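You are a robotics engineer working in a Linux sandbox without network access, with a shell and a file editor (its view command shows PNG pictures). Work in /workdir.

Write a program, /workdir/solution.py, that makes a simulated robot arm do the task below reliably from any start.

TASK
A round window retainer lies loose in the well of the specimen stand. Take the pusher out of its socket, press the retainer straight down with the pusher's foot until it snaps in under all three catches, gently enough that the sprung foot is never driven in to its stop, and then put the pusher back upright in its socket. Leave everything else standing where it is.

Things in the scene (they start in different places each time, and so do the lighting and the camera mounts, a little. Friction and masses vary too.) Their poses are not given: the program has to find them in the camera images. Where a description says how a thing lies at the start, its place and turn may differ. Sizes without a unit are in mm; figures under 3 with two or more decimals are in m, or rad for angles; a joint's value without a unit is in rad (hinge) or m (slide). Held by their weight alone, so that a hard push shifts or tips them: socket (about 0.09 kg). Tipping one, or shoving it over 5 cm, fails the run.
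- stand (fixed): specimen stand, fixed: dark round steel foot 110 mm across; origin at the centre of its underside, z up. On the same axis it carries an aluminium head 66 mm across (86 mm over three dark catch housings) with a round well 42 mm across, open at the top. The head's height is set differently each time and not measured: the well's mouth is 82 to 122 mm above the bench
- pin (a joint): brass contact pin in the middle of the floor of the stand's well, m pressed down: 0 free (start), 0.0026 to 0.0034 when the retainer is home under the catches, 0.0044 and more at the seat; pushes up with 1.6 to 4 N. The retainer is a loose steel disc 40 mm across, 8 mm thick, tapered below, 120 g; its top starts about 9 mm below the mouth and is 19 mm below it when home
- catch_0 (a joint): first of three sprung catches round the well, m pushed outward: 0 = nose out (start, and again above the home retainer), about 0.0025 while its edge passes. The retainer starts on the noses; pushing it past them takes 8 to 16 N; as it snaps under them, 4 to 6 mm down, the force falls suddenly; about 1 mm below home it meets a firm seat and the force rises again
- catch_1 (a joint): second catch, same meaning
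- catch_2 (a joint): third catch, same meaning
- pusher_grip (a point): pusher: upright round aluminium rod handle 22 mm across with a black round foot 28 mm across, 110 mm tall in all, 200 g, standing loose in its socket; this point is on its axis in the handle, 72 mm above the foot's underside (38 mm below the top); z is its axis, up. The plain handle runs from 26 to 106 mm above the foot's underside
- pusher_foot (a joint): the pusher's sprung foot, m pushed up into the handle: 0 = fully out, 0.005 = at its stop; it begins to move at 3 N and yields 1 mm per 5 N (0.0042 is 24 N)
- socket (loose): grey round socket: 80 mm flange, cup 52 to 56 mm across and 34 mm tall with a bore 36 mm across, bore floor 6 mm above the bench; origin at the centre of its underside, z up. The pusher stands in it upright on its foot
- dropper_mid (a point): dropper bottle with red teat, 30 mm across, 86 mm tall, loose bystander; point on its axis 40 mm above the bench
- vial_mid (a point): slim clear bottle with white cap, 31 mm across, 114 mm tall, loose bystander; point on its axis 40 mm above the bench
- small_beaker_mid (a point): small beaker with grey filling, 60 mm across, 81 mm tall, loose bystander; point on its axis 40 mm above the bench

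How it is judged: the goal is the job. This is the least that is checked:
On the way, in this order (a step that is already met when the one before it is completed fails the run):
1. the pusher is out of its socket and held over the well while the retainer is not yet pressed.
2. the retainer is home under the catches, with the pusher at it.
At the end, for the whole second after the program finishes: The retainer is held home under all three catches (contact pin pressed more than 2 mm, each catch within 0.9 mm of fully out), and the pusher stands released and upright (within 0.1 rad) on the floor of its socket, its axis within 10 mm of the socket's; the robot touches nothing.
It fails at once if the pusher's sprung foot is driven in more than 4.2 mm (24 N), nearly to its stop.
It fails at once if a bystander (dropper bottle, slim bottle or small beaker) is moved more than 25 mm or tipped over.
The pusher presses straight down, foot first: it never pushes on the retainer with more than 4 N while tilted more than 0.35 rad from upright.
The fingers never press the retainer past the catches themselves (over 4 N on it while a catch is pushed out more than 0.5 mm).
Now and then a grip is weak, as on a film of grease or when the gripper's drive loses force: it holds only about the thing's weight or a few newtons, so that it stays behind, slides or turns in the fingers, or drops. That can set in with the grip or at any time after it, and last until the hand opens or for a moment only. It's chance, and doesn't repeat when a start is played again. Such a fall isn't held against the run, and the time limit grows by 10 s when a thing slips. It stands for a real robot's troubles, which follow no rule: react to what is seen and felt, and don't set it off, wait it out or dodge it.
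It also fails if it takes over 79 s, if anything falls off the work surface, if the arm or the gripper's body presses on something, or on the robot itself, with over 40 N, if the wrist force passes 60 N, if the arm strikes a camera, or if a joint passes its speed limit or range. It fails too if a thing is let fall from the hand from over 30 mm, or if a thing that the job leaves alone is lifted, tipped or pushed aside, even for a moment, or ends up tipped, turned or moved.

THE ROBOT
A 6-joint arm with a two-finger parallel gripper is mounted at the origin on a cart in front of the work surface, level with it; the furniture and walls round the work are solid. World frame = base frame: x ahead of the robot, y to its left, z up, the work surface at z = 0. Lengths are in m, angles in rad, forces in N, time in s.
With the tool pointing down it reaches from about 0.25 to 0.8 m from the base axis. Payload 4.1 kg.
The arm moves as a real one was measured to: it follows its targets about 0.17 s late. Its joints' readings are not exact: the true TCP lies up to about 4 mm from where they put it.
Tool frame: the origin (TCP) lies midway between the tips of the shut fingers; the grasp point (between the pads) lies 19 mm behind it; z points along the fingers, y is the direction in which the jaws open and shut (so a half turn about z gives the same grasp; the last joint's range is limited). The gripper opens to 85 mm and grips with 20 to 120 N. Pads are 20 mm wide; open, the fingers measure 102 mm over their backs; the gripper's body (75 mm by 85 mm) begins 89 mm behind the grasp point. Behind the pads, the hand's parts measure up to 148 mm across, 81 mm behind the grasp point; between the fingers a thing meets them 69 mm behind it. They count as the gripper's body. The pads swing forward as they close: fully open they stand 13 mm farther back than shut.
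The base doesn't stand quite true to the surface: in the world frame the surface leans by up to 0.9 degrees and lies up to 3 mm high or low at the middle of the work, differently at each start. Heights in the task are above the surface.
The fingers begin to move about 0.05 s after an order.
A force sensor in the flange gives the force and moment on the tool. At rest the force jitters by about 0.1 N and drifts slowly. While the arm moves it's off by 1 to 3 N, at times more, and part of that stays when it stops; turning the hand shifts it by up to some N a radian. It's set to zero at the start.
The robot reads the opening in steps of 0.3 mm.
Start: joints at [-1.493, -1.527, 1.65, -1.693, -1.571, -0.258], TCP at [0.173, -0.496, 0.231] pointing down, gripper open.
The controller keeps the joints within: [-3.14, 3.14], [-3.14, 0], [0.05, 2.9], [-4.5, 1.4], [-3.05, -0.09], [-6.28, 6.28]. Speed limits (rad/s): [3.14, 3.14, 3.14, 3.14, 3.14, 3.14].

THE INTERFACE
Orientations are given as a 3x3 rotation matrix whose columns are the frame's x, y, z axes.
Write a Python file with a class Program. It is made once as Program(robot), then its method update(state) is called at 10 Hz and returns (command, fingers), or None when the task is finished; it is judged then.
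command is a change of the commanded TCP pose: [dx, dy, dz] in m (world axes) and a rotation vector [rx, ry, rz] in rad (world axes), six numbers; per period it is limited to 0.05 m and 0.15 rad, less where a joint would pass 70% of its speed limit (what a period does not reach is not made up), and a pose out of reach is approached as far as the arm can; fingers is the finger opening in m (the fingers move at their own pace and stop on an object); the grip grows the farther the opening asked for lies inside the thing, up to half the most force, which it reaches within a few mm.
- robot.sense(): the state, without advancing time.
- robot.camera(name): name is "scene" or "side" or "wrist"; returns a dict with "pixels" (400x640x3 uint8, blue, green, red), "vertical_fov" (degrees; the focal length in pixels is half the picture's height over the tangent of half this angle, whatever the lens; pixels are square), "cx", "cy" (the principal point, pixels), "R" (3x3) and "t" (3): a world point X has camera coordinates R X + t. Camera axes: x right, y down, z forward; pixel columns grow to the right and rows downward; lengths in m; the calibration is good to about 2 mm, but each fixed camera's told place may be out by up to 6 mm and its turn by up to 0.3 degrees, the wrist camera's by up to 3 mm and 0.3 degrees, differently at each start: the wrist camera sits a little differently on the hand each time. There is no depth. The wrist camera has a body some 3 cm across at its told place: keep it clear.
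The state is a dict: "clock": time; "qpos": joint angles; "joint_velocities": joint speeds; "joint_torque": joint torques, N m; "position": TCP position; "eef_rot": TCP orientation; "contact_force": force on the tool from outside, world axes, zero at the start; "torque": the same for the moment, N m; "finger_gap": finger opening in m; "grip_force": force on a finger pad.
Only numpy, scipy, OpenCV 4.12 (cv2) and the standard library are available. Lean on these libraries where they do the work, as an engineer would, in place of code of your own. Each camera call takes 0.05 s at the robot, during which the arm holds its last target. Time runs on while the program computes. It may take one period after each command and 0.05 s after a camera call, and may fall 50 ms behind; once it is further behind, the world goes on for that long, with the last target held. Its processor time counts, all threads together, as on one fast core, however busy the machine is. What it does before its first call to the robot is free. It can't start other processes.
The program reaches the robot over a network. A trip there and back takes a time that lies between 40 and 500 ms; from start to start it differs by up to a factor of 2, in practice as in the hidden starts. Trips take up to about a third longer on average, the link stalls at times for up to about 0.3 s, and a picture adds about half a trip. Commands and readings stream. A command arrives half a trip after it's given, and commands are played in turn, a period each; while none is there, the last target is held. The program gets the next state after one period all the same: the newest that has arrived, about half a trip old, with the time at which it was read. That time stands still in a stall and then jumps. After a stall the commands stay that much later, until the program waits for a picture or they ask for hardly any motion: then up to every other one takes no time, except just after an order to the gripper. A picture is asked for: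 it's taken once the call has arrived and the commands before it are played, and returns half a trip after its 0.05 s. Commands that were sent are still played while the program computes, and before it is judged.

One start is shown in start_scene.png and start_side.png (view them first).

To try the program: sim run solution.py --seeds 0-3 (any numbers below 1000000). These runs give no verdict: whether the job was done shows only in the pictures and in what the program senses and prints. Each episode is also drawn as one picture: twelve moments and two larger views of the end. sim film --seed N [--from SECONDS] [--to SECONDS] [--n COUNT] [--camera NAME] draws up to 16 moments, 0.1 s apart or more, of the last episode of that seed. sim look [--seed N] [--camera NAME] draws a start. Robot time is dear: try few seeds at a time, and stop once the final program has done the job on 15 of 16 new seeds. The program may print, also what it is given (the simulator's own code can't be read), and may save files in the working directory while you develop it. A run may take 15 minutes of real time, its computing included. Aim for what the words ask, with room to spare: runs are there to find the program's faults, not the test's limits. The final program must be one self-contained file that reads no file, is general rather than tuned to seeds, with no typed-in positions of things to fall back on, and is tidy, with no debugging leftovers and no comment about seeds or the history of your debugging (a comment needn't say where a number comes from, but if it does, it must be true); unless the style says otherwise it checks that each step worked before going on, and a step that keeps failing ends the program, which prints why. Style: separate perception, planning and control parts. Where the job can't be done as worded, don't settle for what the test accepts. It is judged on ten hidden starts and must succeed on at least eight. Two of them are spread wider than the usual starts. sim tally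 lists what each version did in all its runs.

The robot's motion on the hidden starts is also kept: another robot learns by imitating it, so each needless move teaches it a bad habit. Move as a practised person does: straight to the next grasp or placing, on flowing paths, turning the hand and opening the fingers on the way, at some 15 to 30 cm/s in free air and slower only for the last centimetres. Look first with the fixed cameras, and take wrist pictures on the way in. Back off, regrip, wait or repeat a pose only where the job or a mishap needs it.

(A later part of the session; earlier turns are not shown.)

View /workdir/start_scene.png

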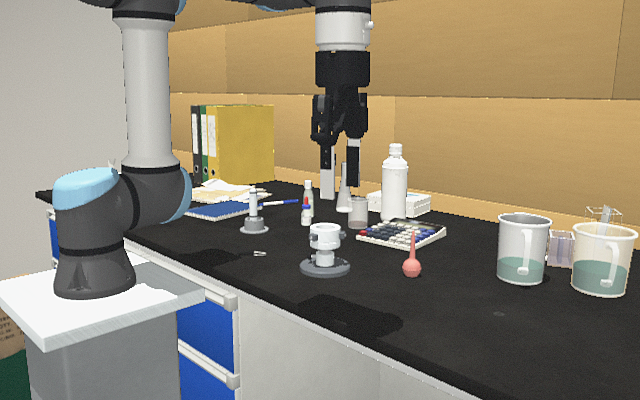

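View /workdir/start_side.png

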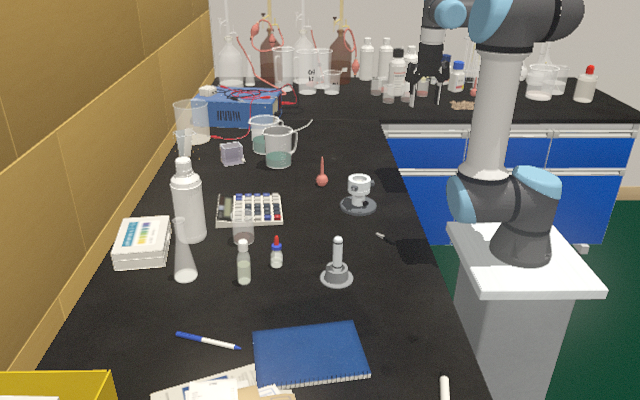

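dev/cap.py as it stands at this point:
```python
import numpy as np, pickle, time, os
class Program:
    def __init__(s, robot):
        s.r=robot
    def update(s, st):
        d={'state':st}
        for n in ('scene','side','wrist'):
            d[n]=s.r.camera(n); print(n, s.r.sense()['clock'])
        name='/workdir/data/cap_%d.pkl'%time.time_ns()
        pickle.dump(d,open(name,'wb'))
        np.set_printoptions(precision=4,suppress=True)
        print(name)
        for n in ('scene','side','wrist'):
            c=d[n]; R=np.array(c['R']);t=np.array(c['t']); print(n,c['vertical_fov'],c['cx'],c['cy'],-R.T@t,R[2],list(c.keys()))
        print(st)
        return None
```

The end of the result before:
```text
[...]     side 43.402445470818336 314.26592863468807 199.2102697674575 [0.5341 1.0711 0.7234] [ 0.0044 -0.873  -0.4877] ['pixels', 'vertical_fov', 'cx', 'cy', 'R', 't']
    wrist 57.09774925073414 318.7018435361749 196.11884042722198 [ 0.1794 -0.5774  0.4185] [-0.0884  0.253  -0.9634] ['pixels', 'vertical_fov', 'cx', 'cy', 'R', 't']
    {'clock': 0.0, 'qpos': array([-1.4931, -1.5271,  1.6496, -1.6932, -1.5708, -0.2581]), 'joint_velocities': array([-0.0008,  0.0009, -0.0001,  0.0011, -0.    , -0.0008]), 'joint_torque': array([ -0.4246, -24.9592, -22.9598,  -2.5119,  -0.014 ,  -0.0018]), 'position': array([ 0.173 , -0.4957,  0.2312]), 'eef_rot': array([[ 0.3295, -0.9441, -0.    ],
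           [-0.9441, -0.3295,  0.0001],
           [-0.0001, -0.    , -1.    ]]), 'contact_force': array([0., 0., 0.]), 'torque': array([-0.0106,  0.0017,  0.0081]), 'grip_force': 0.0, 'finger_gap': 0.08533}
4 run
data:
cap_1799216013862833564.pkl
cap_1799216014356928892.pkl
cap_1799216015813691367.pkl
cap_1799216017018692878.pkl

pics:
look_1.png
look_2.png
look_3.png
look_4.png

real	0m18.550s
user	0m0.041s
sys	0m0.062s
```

```bash
cd /workdir; sim run dev/cap.py --seeds 4-15 | grep -E "^seed|pkl|wrist 0|wrist 1" > data/log1.txt; cat data/log1.txt | paste - - -
cat > dev/ren.py <<'E'
import re,os
m={0:'cap_1799216014356928892',1:'cap_1799216013862833564',2:'cap_1799216015813691367',3:'cap_1799216017018692878'}
for l in open('data/log1.txt'):
    if l.startswith('seed'): s=int(re.findall(r'\d+',l)[0])
    if 'pkl' in l: m[s]=os.path.basename(l.strip())[:-4]
for s,n in m.items(): os.rename(f'data/{n}.pkl',f'data/s{s}.pkl')
E
python3 dev/ren.py
cat > dev/mont.py <<'E'
import pickle,cv2,numpy as np
for cam,(x0,x1,y0,y1) in (('side',(200,440,130,330)),('scene',(200,440,130,330))):
    t=[cv2.resize(pickle.load(open(f'data/s{s}.pkl','rb'))[cam]['pixels'][y0:y1,x0:x1],None,fx=2,fy=2,interpolation=cv2.INTER_CUBIC) for s in range(16)]
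    cv2.imwrite(f'pics/m_{cam}.png',np.vstack([np.hstack(t[i*4:i*4+4]) for i in range(4)]))
E
python3 dev/mont.py
```

View /workdir/pics/m_side.png

View /workdir/pics/m_scene.png

```text
seed 4: ran (2.07 s)	    wrist 0.7083	    /workdir/data/cap_1799216043617649992.pkl
seed 5: ran (2.14 s)	    wrist 0.7667	    /workdir/data/cap_1799216043559553385.pkl
seed 6: ran (2.41 s)	    wrist 1.0	    /workdir/data/cap_1799216044357645591.pkl
seed 7: ran (2.32 s)	    wrist 0.925	    /workdir/data/cap_1799216044139418327.pkl
seed 8: ran (2.34 s)	    wrist 0.9417	    /workdir/data/cap_1799216057596903048.pkl
seed 9: ran (2.05 s)	    wrist 0.6833	    /workdir/data/cap_1799216057478700223.pkl
seed 10: ran (2.12 s)	    wrist 0.7417	    /workdir/data/cap_1799216057207548114.pkl
seed 11: ran (1.97 s)	    wrist 0.6167	    /workdir/data/cap_1799216059125917136.pkl
seed 12: ran (2.07 s)	    wrist 0.7083	    /workdir/data/cap_1799216069714791121.pkl
seed 13: ran (2.3 s)	    wrist 0.9083	    /workdir/data/cap_1799216071310561967.pkl
seed 14: ran (2.27 s, 0.07 s of it while the program computed)	    wrist 0.8833	    /workdir/data/cap_1799216068715270408.pkl
seed 15: ran (2.25 s)	    wrist 0.8667	    /workdir/data/cap_1799216074962541274.pkl
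```

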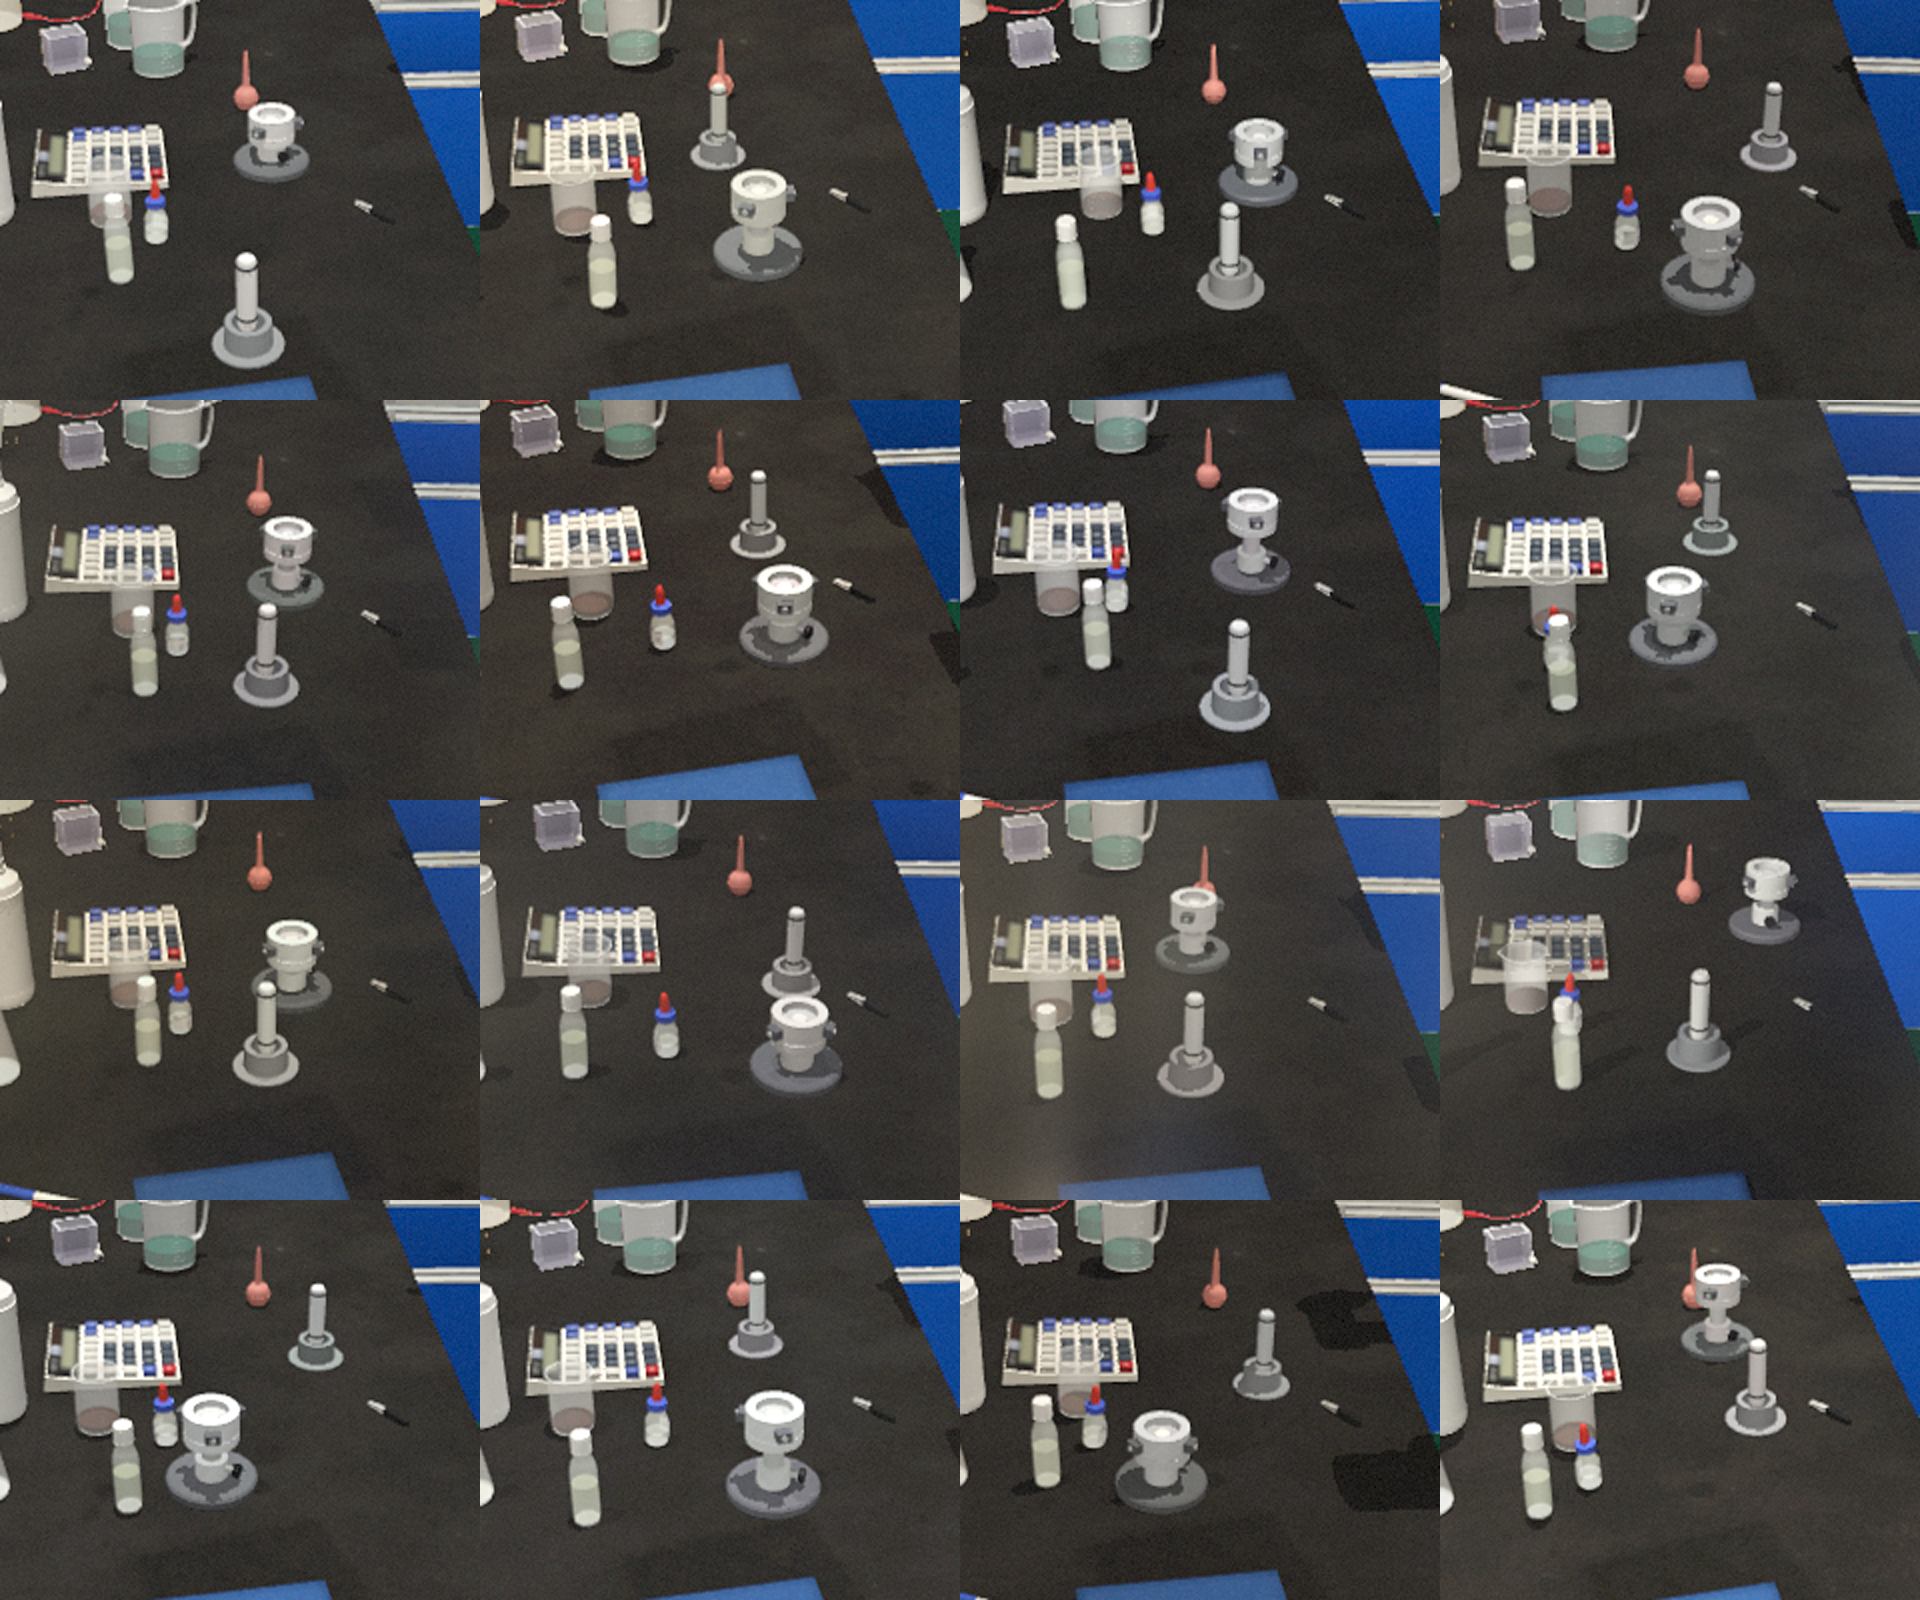

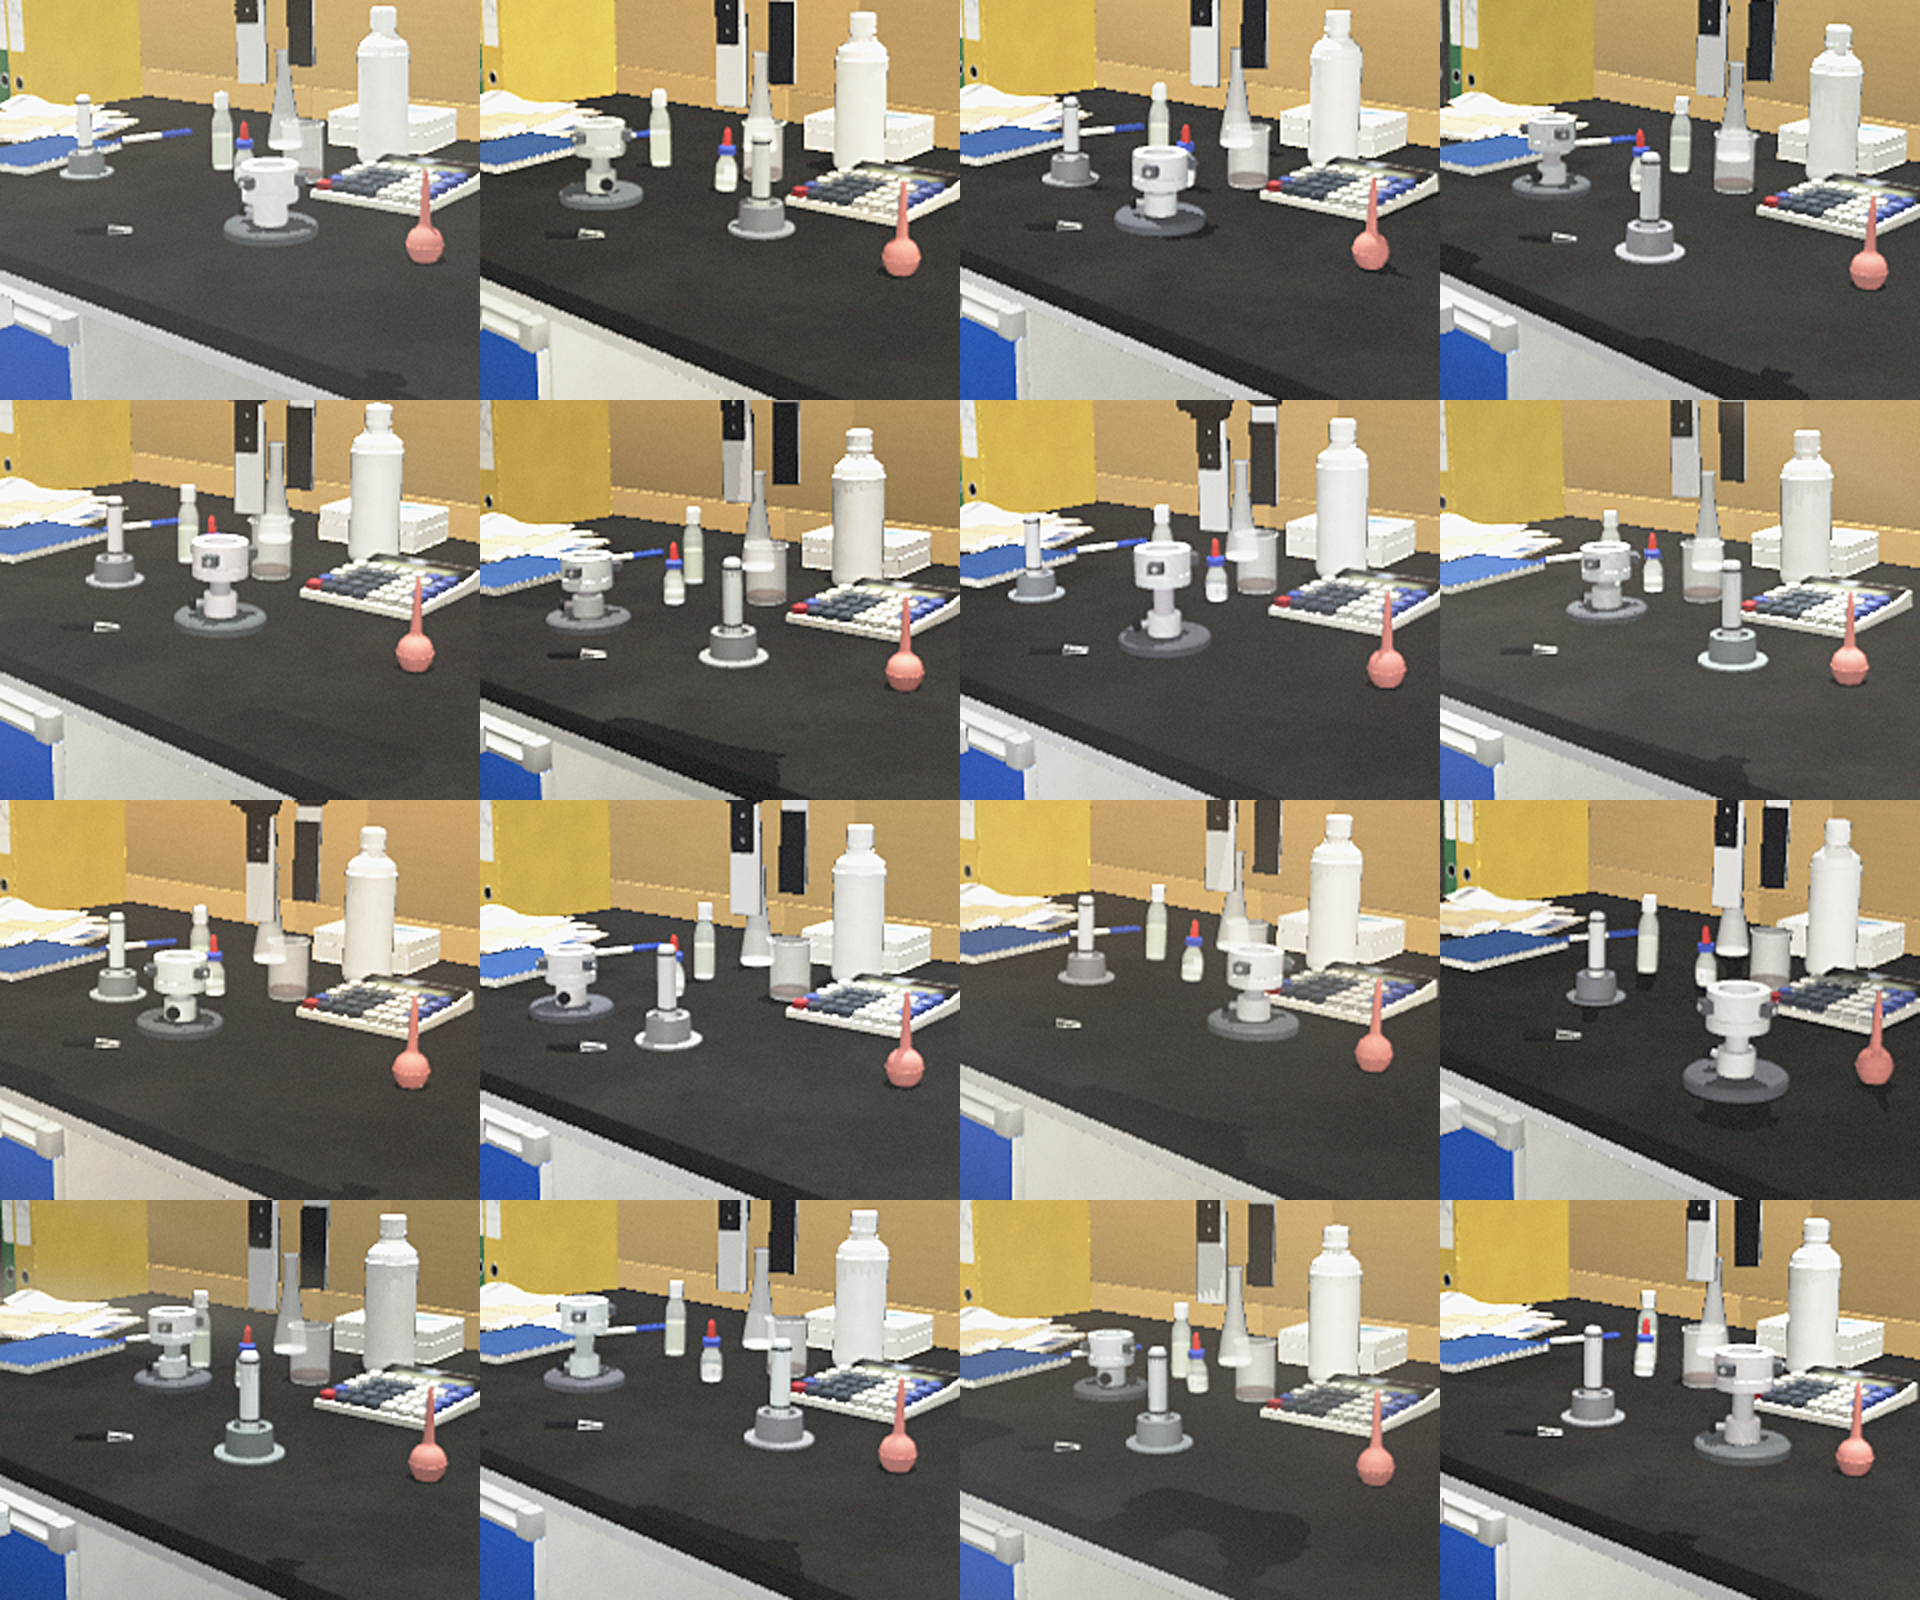

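```bash
cd /workdir; cat > dev/explore.py <<'E'
import numpy as np, pickle
from scipy.spatial.transform import Rotation as Ro
def ray(c,u,v,z):
    f=200/np.tan(np.radians(c['vertical_fov'])/2);R=np.array(c['R']);o=-R.T@c['t']
    d=R.T@np.array([(u-c['cx'])/f,(v-c['cy'])/f,1]);return o+d*(z-o[2])/d[2]
class Program:
    def __init__(s, robot):
        s.r=robot; s.g=s.run(); s.log=[]; s.pics=[]
    def update(s, st):
        s.st=st
        try: c=next(s.g)
        except StopIteration:
            pickle.dump((s.log,s.pics),open('/workdir/data/explore.pkl','wb')); return None
        s.log.append((st,s.p.copy(),s.R.copy(),s.f)); return c,s.f
    def go(s,p,R,T,wait=0):
        p0,R0=s.p.copy(),s.R.copy(); rv=Ro.from_matrix(R@R0.T).as_rotvec(); n=int(T*10); a0=0
        for i in range(1,n+1):
            u=i/n;a=u**3*(10-15*u+6*u*u)
            s.p=p0+a*(p-p0); s.R=Ro.from_rotvec(a*rv).as_matrix()@R0
            yield np.r_[(a-a0)*(p-p0),(a-a0)*rv]; a0=a
        for i in range(wait): yield np.zeros(6)
    def pic(s,n='wrist'):
        c=s.r.camera(n); s.pics.append((n,c,s.r.sense()))
    def run(s):
        s.p=np.array(s.st['position']);s.R=np.array(s.st['eef_rot']);s.f=0.085
        c=s.r.camera('side'); S=ray(c,335.5,210,0.008);P=ray(c,324,301,0.003);print(S,P)
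        D=np.array([[0,-1,0],[-1,0,0],[0,0,-1.]])
        rz=lambda a:Ro.from_euler('z',a).as_matrix()
        yield from s.go(S+[0,-0.0,0.2],D,2.5); s.pic()
        yield from s.go(s.p,D,0,6); s.pic()
        yield from s.go(S+[0,0,0.14],D,1,5); s.pic()
        T=Ro.from_euler('x',0.6).as_matrix()@D
        yield from s.go(S+[0,-0.06,0.12],T,1.5,5); s.pic()
        yield from s.go(S+[0,0,0.2],D,1.2)
        yield from s.go(P+[0,-0.07,0.11],T,2,5); s.pic()
        yield from s.go(P+[0,-0.04,0.2],D,1.2,5); s.pic()
        yield from s.go(P+[0,0,0.15],D,1,5); s.pic()
        yield from s.go(P+[0,0,0.15],rz(1.57)@D,2,5); s.pic()
        s.f=0.05
        yield from s.go(s.p,s.R,0,8); s.pic()
        s.f=0.022
        yield from s.go(s.p,s.R,0,8); s.pic()
E
sim run dev/explore.py --seeds 0
cat > dev/show.py <<'E'
import pickle,cv2,numpy as np
log,pics=pickle.load(open('data/explore.pkl','rb'))
t=[c['pixels'] for n,c,s in pics]
while len(t)%3: t.append(t[0]*0)
cv2.imwrite('pics/ex.png',np.vstack([np.hstack(t[i:i+3]) for i in range(0,len(t),3)]))
np.set_printoptions(precision=4,suppress=True,linewidth=200)
for st,p,R,f in log[:60]: print(round(st['clock'],3),p,(st['position']-p)*1000,st['contact_force'].round(2))
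E
python3 dev/show.py
```

View /workdir/pics/ex.png

```text
seed 0: ran (21.87 s)
  peaks (forces smoothed over 0.04 s; joint_speed as a share of its limit): {'wrist_N': 0.91, 'joint_speed': 0.46}
  printed:
    [ 0.46836978 -0.18833444  0.008     ] [0.515699   0.20688714 0.003     ]
seed 0 drawn, picture: /workdir/pics/film_17_0.png
1 run
0.0 [ 0.1732 -0.4955  0.2311] [-0.1779 -0.1851  0.0139] [0. 0. 0.]
0.292 [ 0.1743 -0.4943  0.231 ] [-1.3367 -1.3907  0.1048] [ 0.21 -0.34 -0.18]
0.4 [ 0.1772 -0.4913  0.2308] [-4.2235 -4.3986  0.3316] [0.08 0.08 0.12]
0.492 [ 0.1824 -0.4859  0.2304] [-9.3061 -9.7002  0.7395] [-0.13  0.08 -0.18]
0.592 [ 0.1901 -0.4779  0.2298] [-16.6314 -17.3074   1.2986] [-0.56  0.18 -0.6 ]
0.7 [ 0.2005 -0.467   0.229 ] [-25.508  -26.5452   1.9806] [-1.05 -0.38 -0.17]
0.8 [ 0.2137 -0.4534  0.228 ] [-35.4624 -36.9112   2.7419] [-1.05  0.09 -0.12]
0.892 [ 0.2293 -0.4371  0.2267] [-46.2834 -48.2174   3.5908] [-0.8  -0.87 -0.75]
0.992 [ 0.2471 -0.4186  0.2253] [-56.4963 -58.9436   4.41  ] [-0.25 -0.   -0.52]
1.092 [ 0.2668 -0.3981  0.2238] [-65.8846 -68.8701   5.1777] [-0.76 -0.46 -0.04]
1.192 [ 0.2878 -0.3762  0.2222] [-73.9932 -77.5074   5.84  ] [-0.28 -0.4  -0.23]
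1.3 [ 0.3096 -0.3535  0.2204] [-79.0779 -83.0491   6.2749] [-1.61 -0.68 -0.21]
1.392 [ 0.3317 -0.3305  0.2187] [-85.0083 -89.4594   6.7589] [-0.35  0.59 -0.89]
1.492 [ 0.3536 -0.3078  0.217 ] [-87.467  -92.2605   6.9716] [ 0.46  0.11 -0.1 ]
1.592 [ 0.3746 -0.2859  0.2154] [-87.7558 -92.7689   6.9984] [-0.21  0.65  0.4 ]
1.692 [ 0.3943 -0.2654  0.2138] [-85.8547 -90.9433   6.8531] [ 0.1  -0.9  -0.89]
1.8 [ 0.4121 -0.2469  0.2124] [-80.0281 -85.0091   6.4546] [ 0.01 -0.15 -0.46]
1.892 [ 0.4277 -0.2306  0.2112] [-75.9302 -80.6577   6.0697] [ 2.09 -0.04  0.13]
1.992 [ 0.4408 -0.217   0.2102] [-68.2939 -72.6166   5.4261] [ 1.19  0.2  -0.24]
2.1 [ 0.4513 -0.2061  0.2093] [-57.7384 -61.4359   4.6294] [ 0.72 -0.29  0.38]
2.192 [ 0.459  -0.1981  0.2087] [-49.326  -52.4772   3.9709] [ 0.64 -0.38 -0.28]
2.3 [ 0.4641 -0.1927  0.2083] [-37.7164 -40.1198   3.049 ] [1.14 0.9  0.33]
2.392 [ 0.467  -0.1897  0.2081] [-28.6403 -30.4468   2.3205] [ 1.07 -0.73 -0.97]
2.5 [ 0.4682 -0.1885  0.208 ] [-18.4503 -19.6011   1.4908] [ 1.25 -0.54 -0.7 ]
2.6 [ 0.4684 -0.1883  0.208 ] [-10.8669 -11.5342   0.877 ] [ 1.41 -0.71 -0.42]
2.7 [ 0.4684 -0.1883  0.208 ] [-5.5706 -5.8921  0.4916] [ 1.38 -0.05 -0.93]
3.058 [ 0.4684 -0.1883  0.208 ] [-0.1456 -0.1499  0.0103] [ 1.73 -0.71 -0.39]
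3.158 [ 0.4684 -0.1883  0.208 ] [-0.0458 -0.0424  0.0009] [ 1.67 -0.68 -0.75]
3.267 [ 0.4684 -0.1883  0.208 ] [-0.0142 -0.0151  0.0067] [ 1.94 -0.58 -0.26]
3.367 [ 0.4684 -0.1883  0.208 ] [-0.0029 -0.0017  0.0008] [ 1.64 -0.99 -0.13]
3.458 [ 0.4684 -0.1883  0.208 ] [-0.0029 -0.0017  0.0008] [ 1.67 -0.56 -0.14]
3.558 [ 0.4684 -0.1883  0.2075] [ 0.     -0.0039  0.5156] [ 1.62 -0.71 -0.16]
3.933 [ 0.4684 -0.1883  0.2045] [-0.0007  0.004   3.476 ] [ 1.64 -0.76 -0.78]
4.033 [ 0.4684 -0.1883  0.1982] [0.0023 0.0017 9.7868] [ 1.5  -0.61 -0.18]
4.133 [ 0.4684 -0.1883  0.189 ] [ 0.0118 -0.0055 18.9005] [ 1.93 -1.27  0.08]
4.233 [ 0.4684 -0.1883  0.178 ] [ 0.0424 -0.0288 28.7826] [ 2.   -0.97  0.14]
4.333 [ 0.4684 -0.1883  0.167 ] [ 0.0558 -0.0391 36.4834] [ 1.09 -0.53  0.01]
4.442 [ 0.4684 -0.1883  0.1578] [ 0.1201 -0.088  39.1348] [ 1.77 -0.76  0.32]
4.533 [ 0.4684 -0.1883  0.1515] [ 0.141  -0.104  37.4705] [ 1.7  -0.02  0.02]
4.642 [ 0.4684 -0.1883  0.1485] [ 0.1365 -0.1005 29.4237] [ 1.91 -0.78 -0.13]
4.742 [ 0.4684 -0.1883  0.148 ] [ 0.0976 -0.0709 19.7832] [ 1.52 -1.08 -0.02]
4.842 [ 0.4684 -0.1883  0.148 ] [ 0.0297 -0.0265 11.1662] [ 1.47 -0.53 -0.05]
4.942 [ 0.4684 -0.1883  0.148 ] [-0.0246  0.0148  5.1398] [ 1.72 -0.11 -0.14]
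5.042 [ 0.4684 -0.1883  0.148 ] [-0.0263  0.0162  1.932 ] [ 1.22 -1.01 -0.22]
5.133 [ 0.4684 -0.1883  0.148 ] [-0.0313  0.02    0.6802] [ 1.01 -0.85 -0.16]
5.242 [ 0.4684 -0.1883  0.148 ] [-0.0116  0.0049  0.2006] [ 1.13 -0.86  0.32]
5.333 [ 0.4684 -0.1885  0.1479] [-0.0049  0.1603  0.1242] [ 1.18 -0.88  0.38]
5.708 [ 0.4684 -0.1895  0.1476] [-0.0005  1.1568  0.3857] [ 1.33 -0.82  0.34]
5.808 [ 0.4684 -0.1918  0.1468] [-0.0028  3.4734  1.1597] [ 1.35 -0.34  0.09]
5.908 [ 0.4684 -0.1956  0.1456] [-0.0101  7.2439  2.4268] [ 1.25 -0.53  0.22]
6.017 [ 0.4684 -0.2009  0.1438] [ 0.0064 12.178   4.0517] [1.23 0.1  0.28]
6.108 [ 0.4684 -0.2074  0.1417] [ 0.0117 17.6032  5.8347] [1.39 0.37 0.12]
6.208 [ 0.4684 -0.2146  0.1392] [ 0.0171 22.5562  7.4024] [ 1.38 -0.31  0.25]
6.308 [ 0.4684 -0.2221  0.1368] [ 0.0092 26.3776  8.6105] [0.66 0.11 0.28]
6.408 [ 0.4684 -0.2293  0.1343] [-0.0092 28.5829  9.2286] [1.31 0.08 0.57]
6.517 [ 0.4684 -0.2357  0.1322] [-0.029  28.3308  9.028 ] [ 0.51 -0.68  0.38]
6.608 [ 0.4684 -0.241   0.1304] [-0.043  27.2521  8.6008] [ 1.16 -0.16  0.89]
6.708 [ 0.4684 -0.2449  0.1292] [-0.0525 23.8488  7.4605] [ 2.45 -0.11  2.  ]
6.817 [ 0.4684 -0.2472  0.1284] [-0.0628 18.534   5.7363] [ 1.65 -0.95  1.31]
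6.908 [ 0.4684 -0.2482  0.1281] [-0.0649 13.6898  4.1774] [ 0.74 -0.3   2.85]
```

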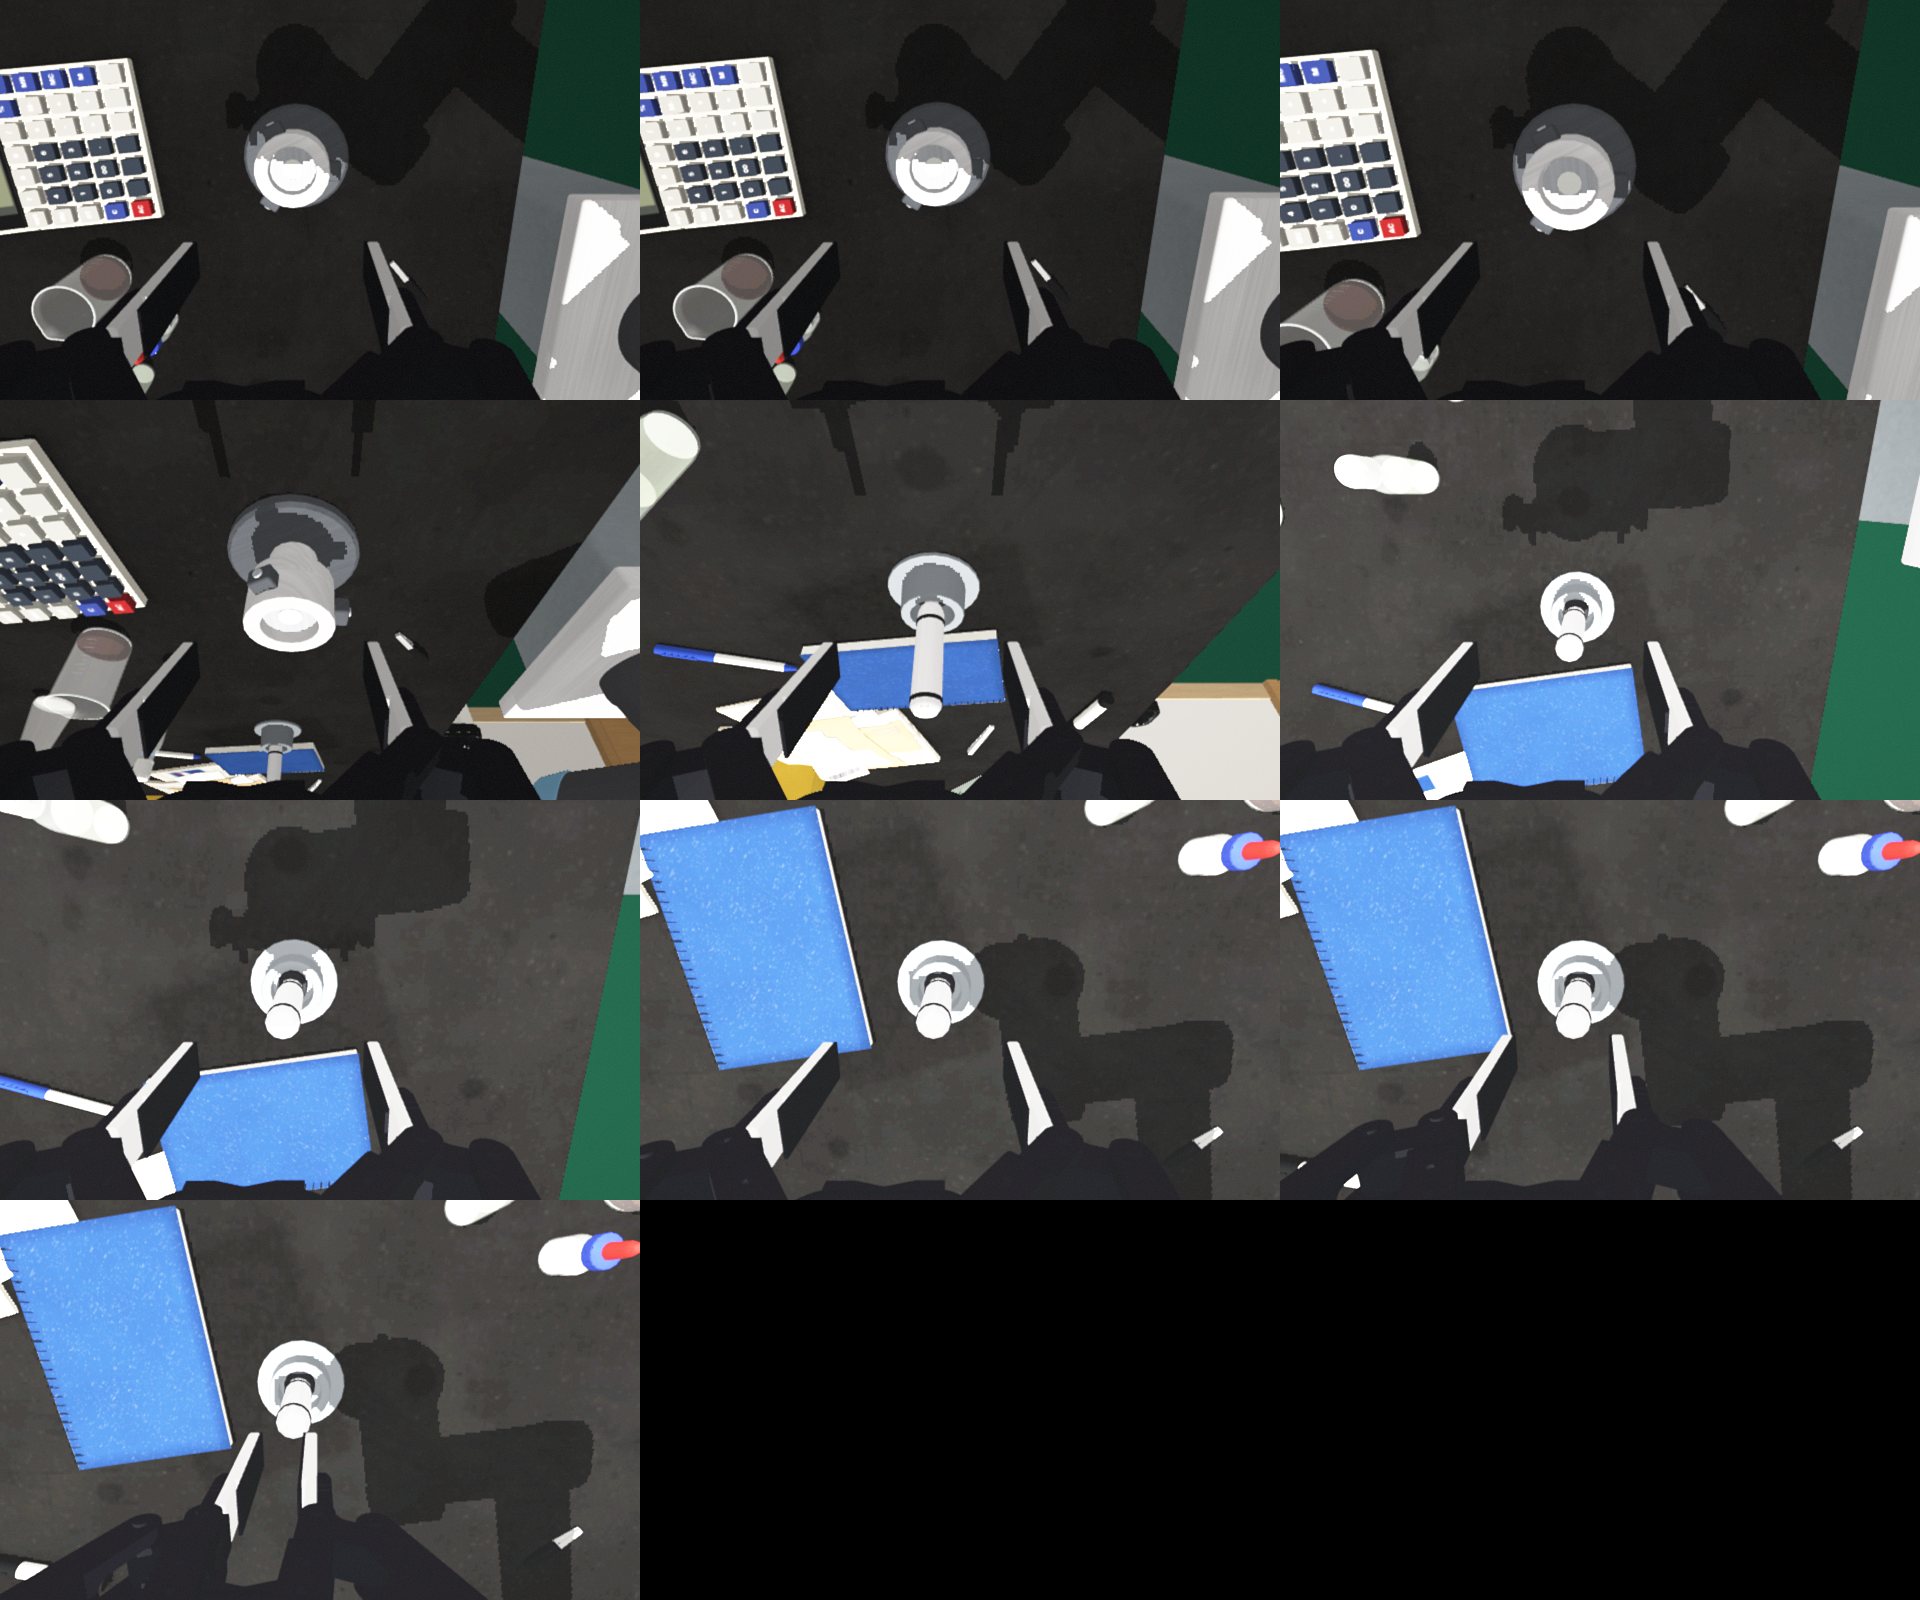

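```bash
cd /workdir; cat > dev/z.py <<'E'
import pickle,cv2,numpy as np
log,pics=pickle.load(open('data/explore.pkl','rb'))
def crop(i,x,y,w=160,h=200,k=4): return cv2.resize(pics[i][1]['pixels'][y:y+h,x:x+w],None,fx=k,fy=k,interpolation=cv2.INTER_CUBIC)
s=[pickle.load(open(f'data/s{i}.pkl','rb')) for i in (6,13)]
a=np.hstack([crop(2,215,70),crop(3,215,70),crop(4,210,135)])
b=np.hstack([crop(6,215,90),cv2.resize(s[0]['scene']['pixels'][190:270,270:334],None,fx=10,fy=10,interpolation=cv2.INTER_CUBIC),cv2.resize(s[1]['side']['pixels'][215:295,314:378],None,fx=10,fy=10,interpolation=cv2.INTER_CUBIC)])
cv2.imwrite('pics/z.png',np.vstack([a,b]))
E
python3 dev/z.py
```

View /workdir/pics/z.png

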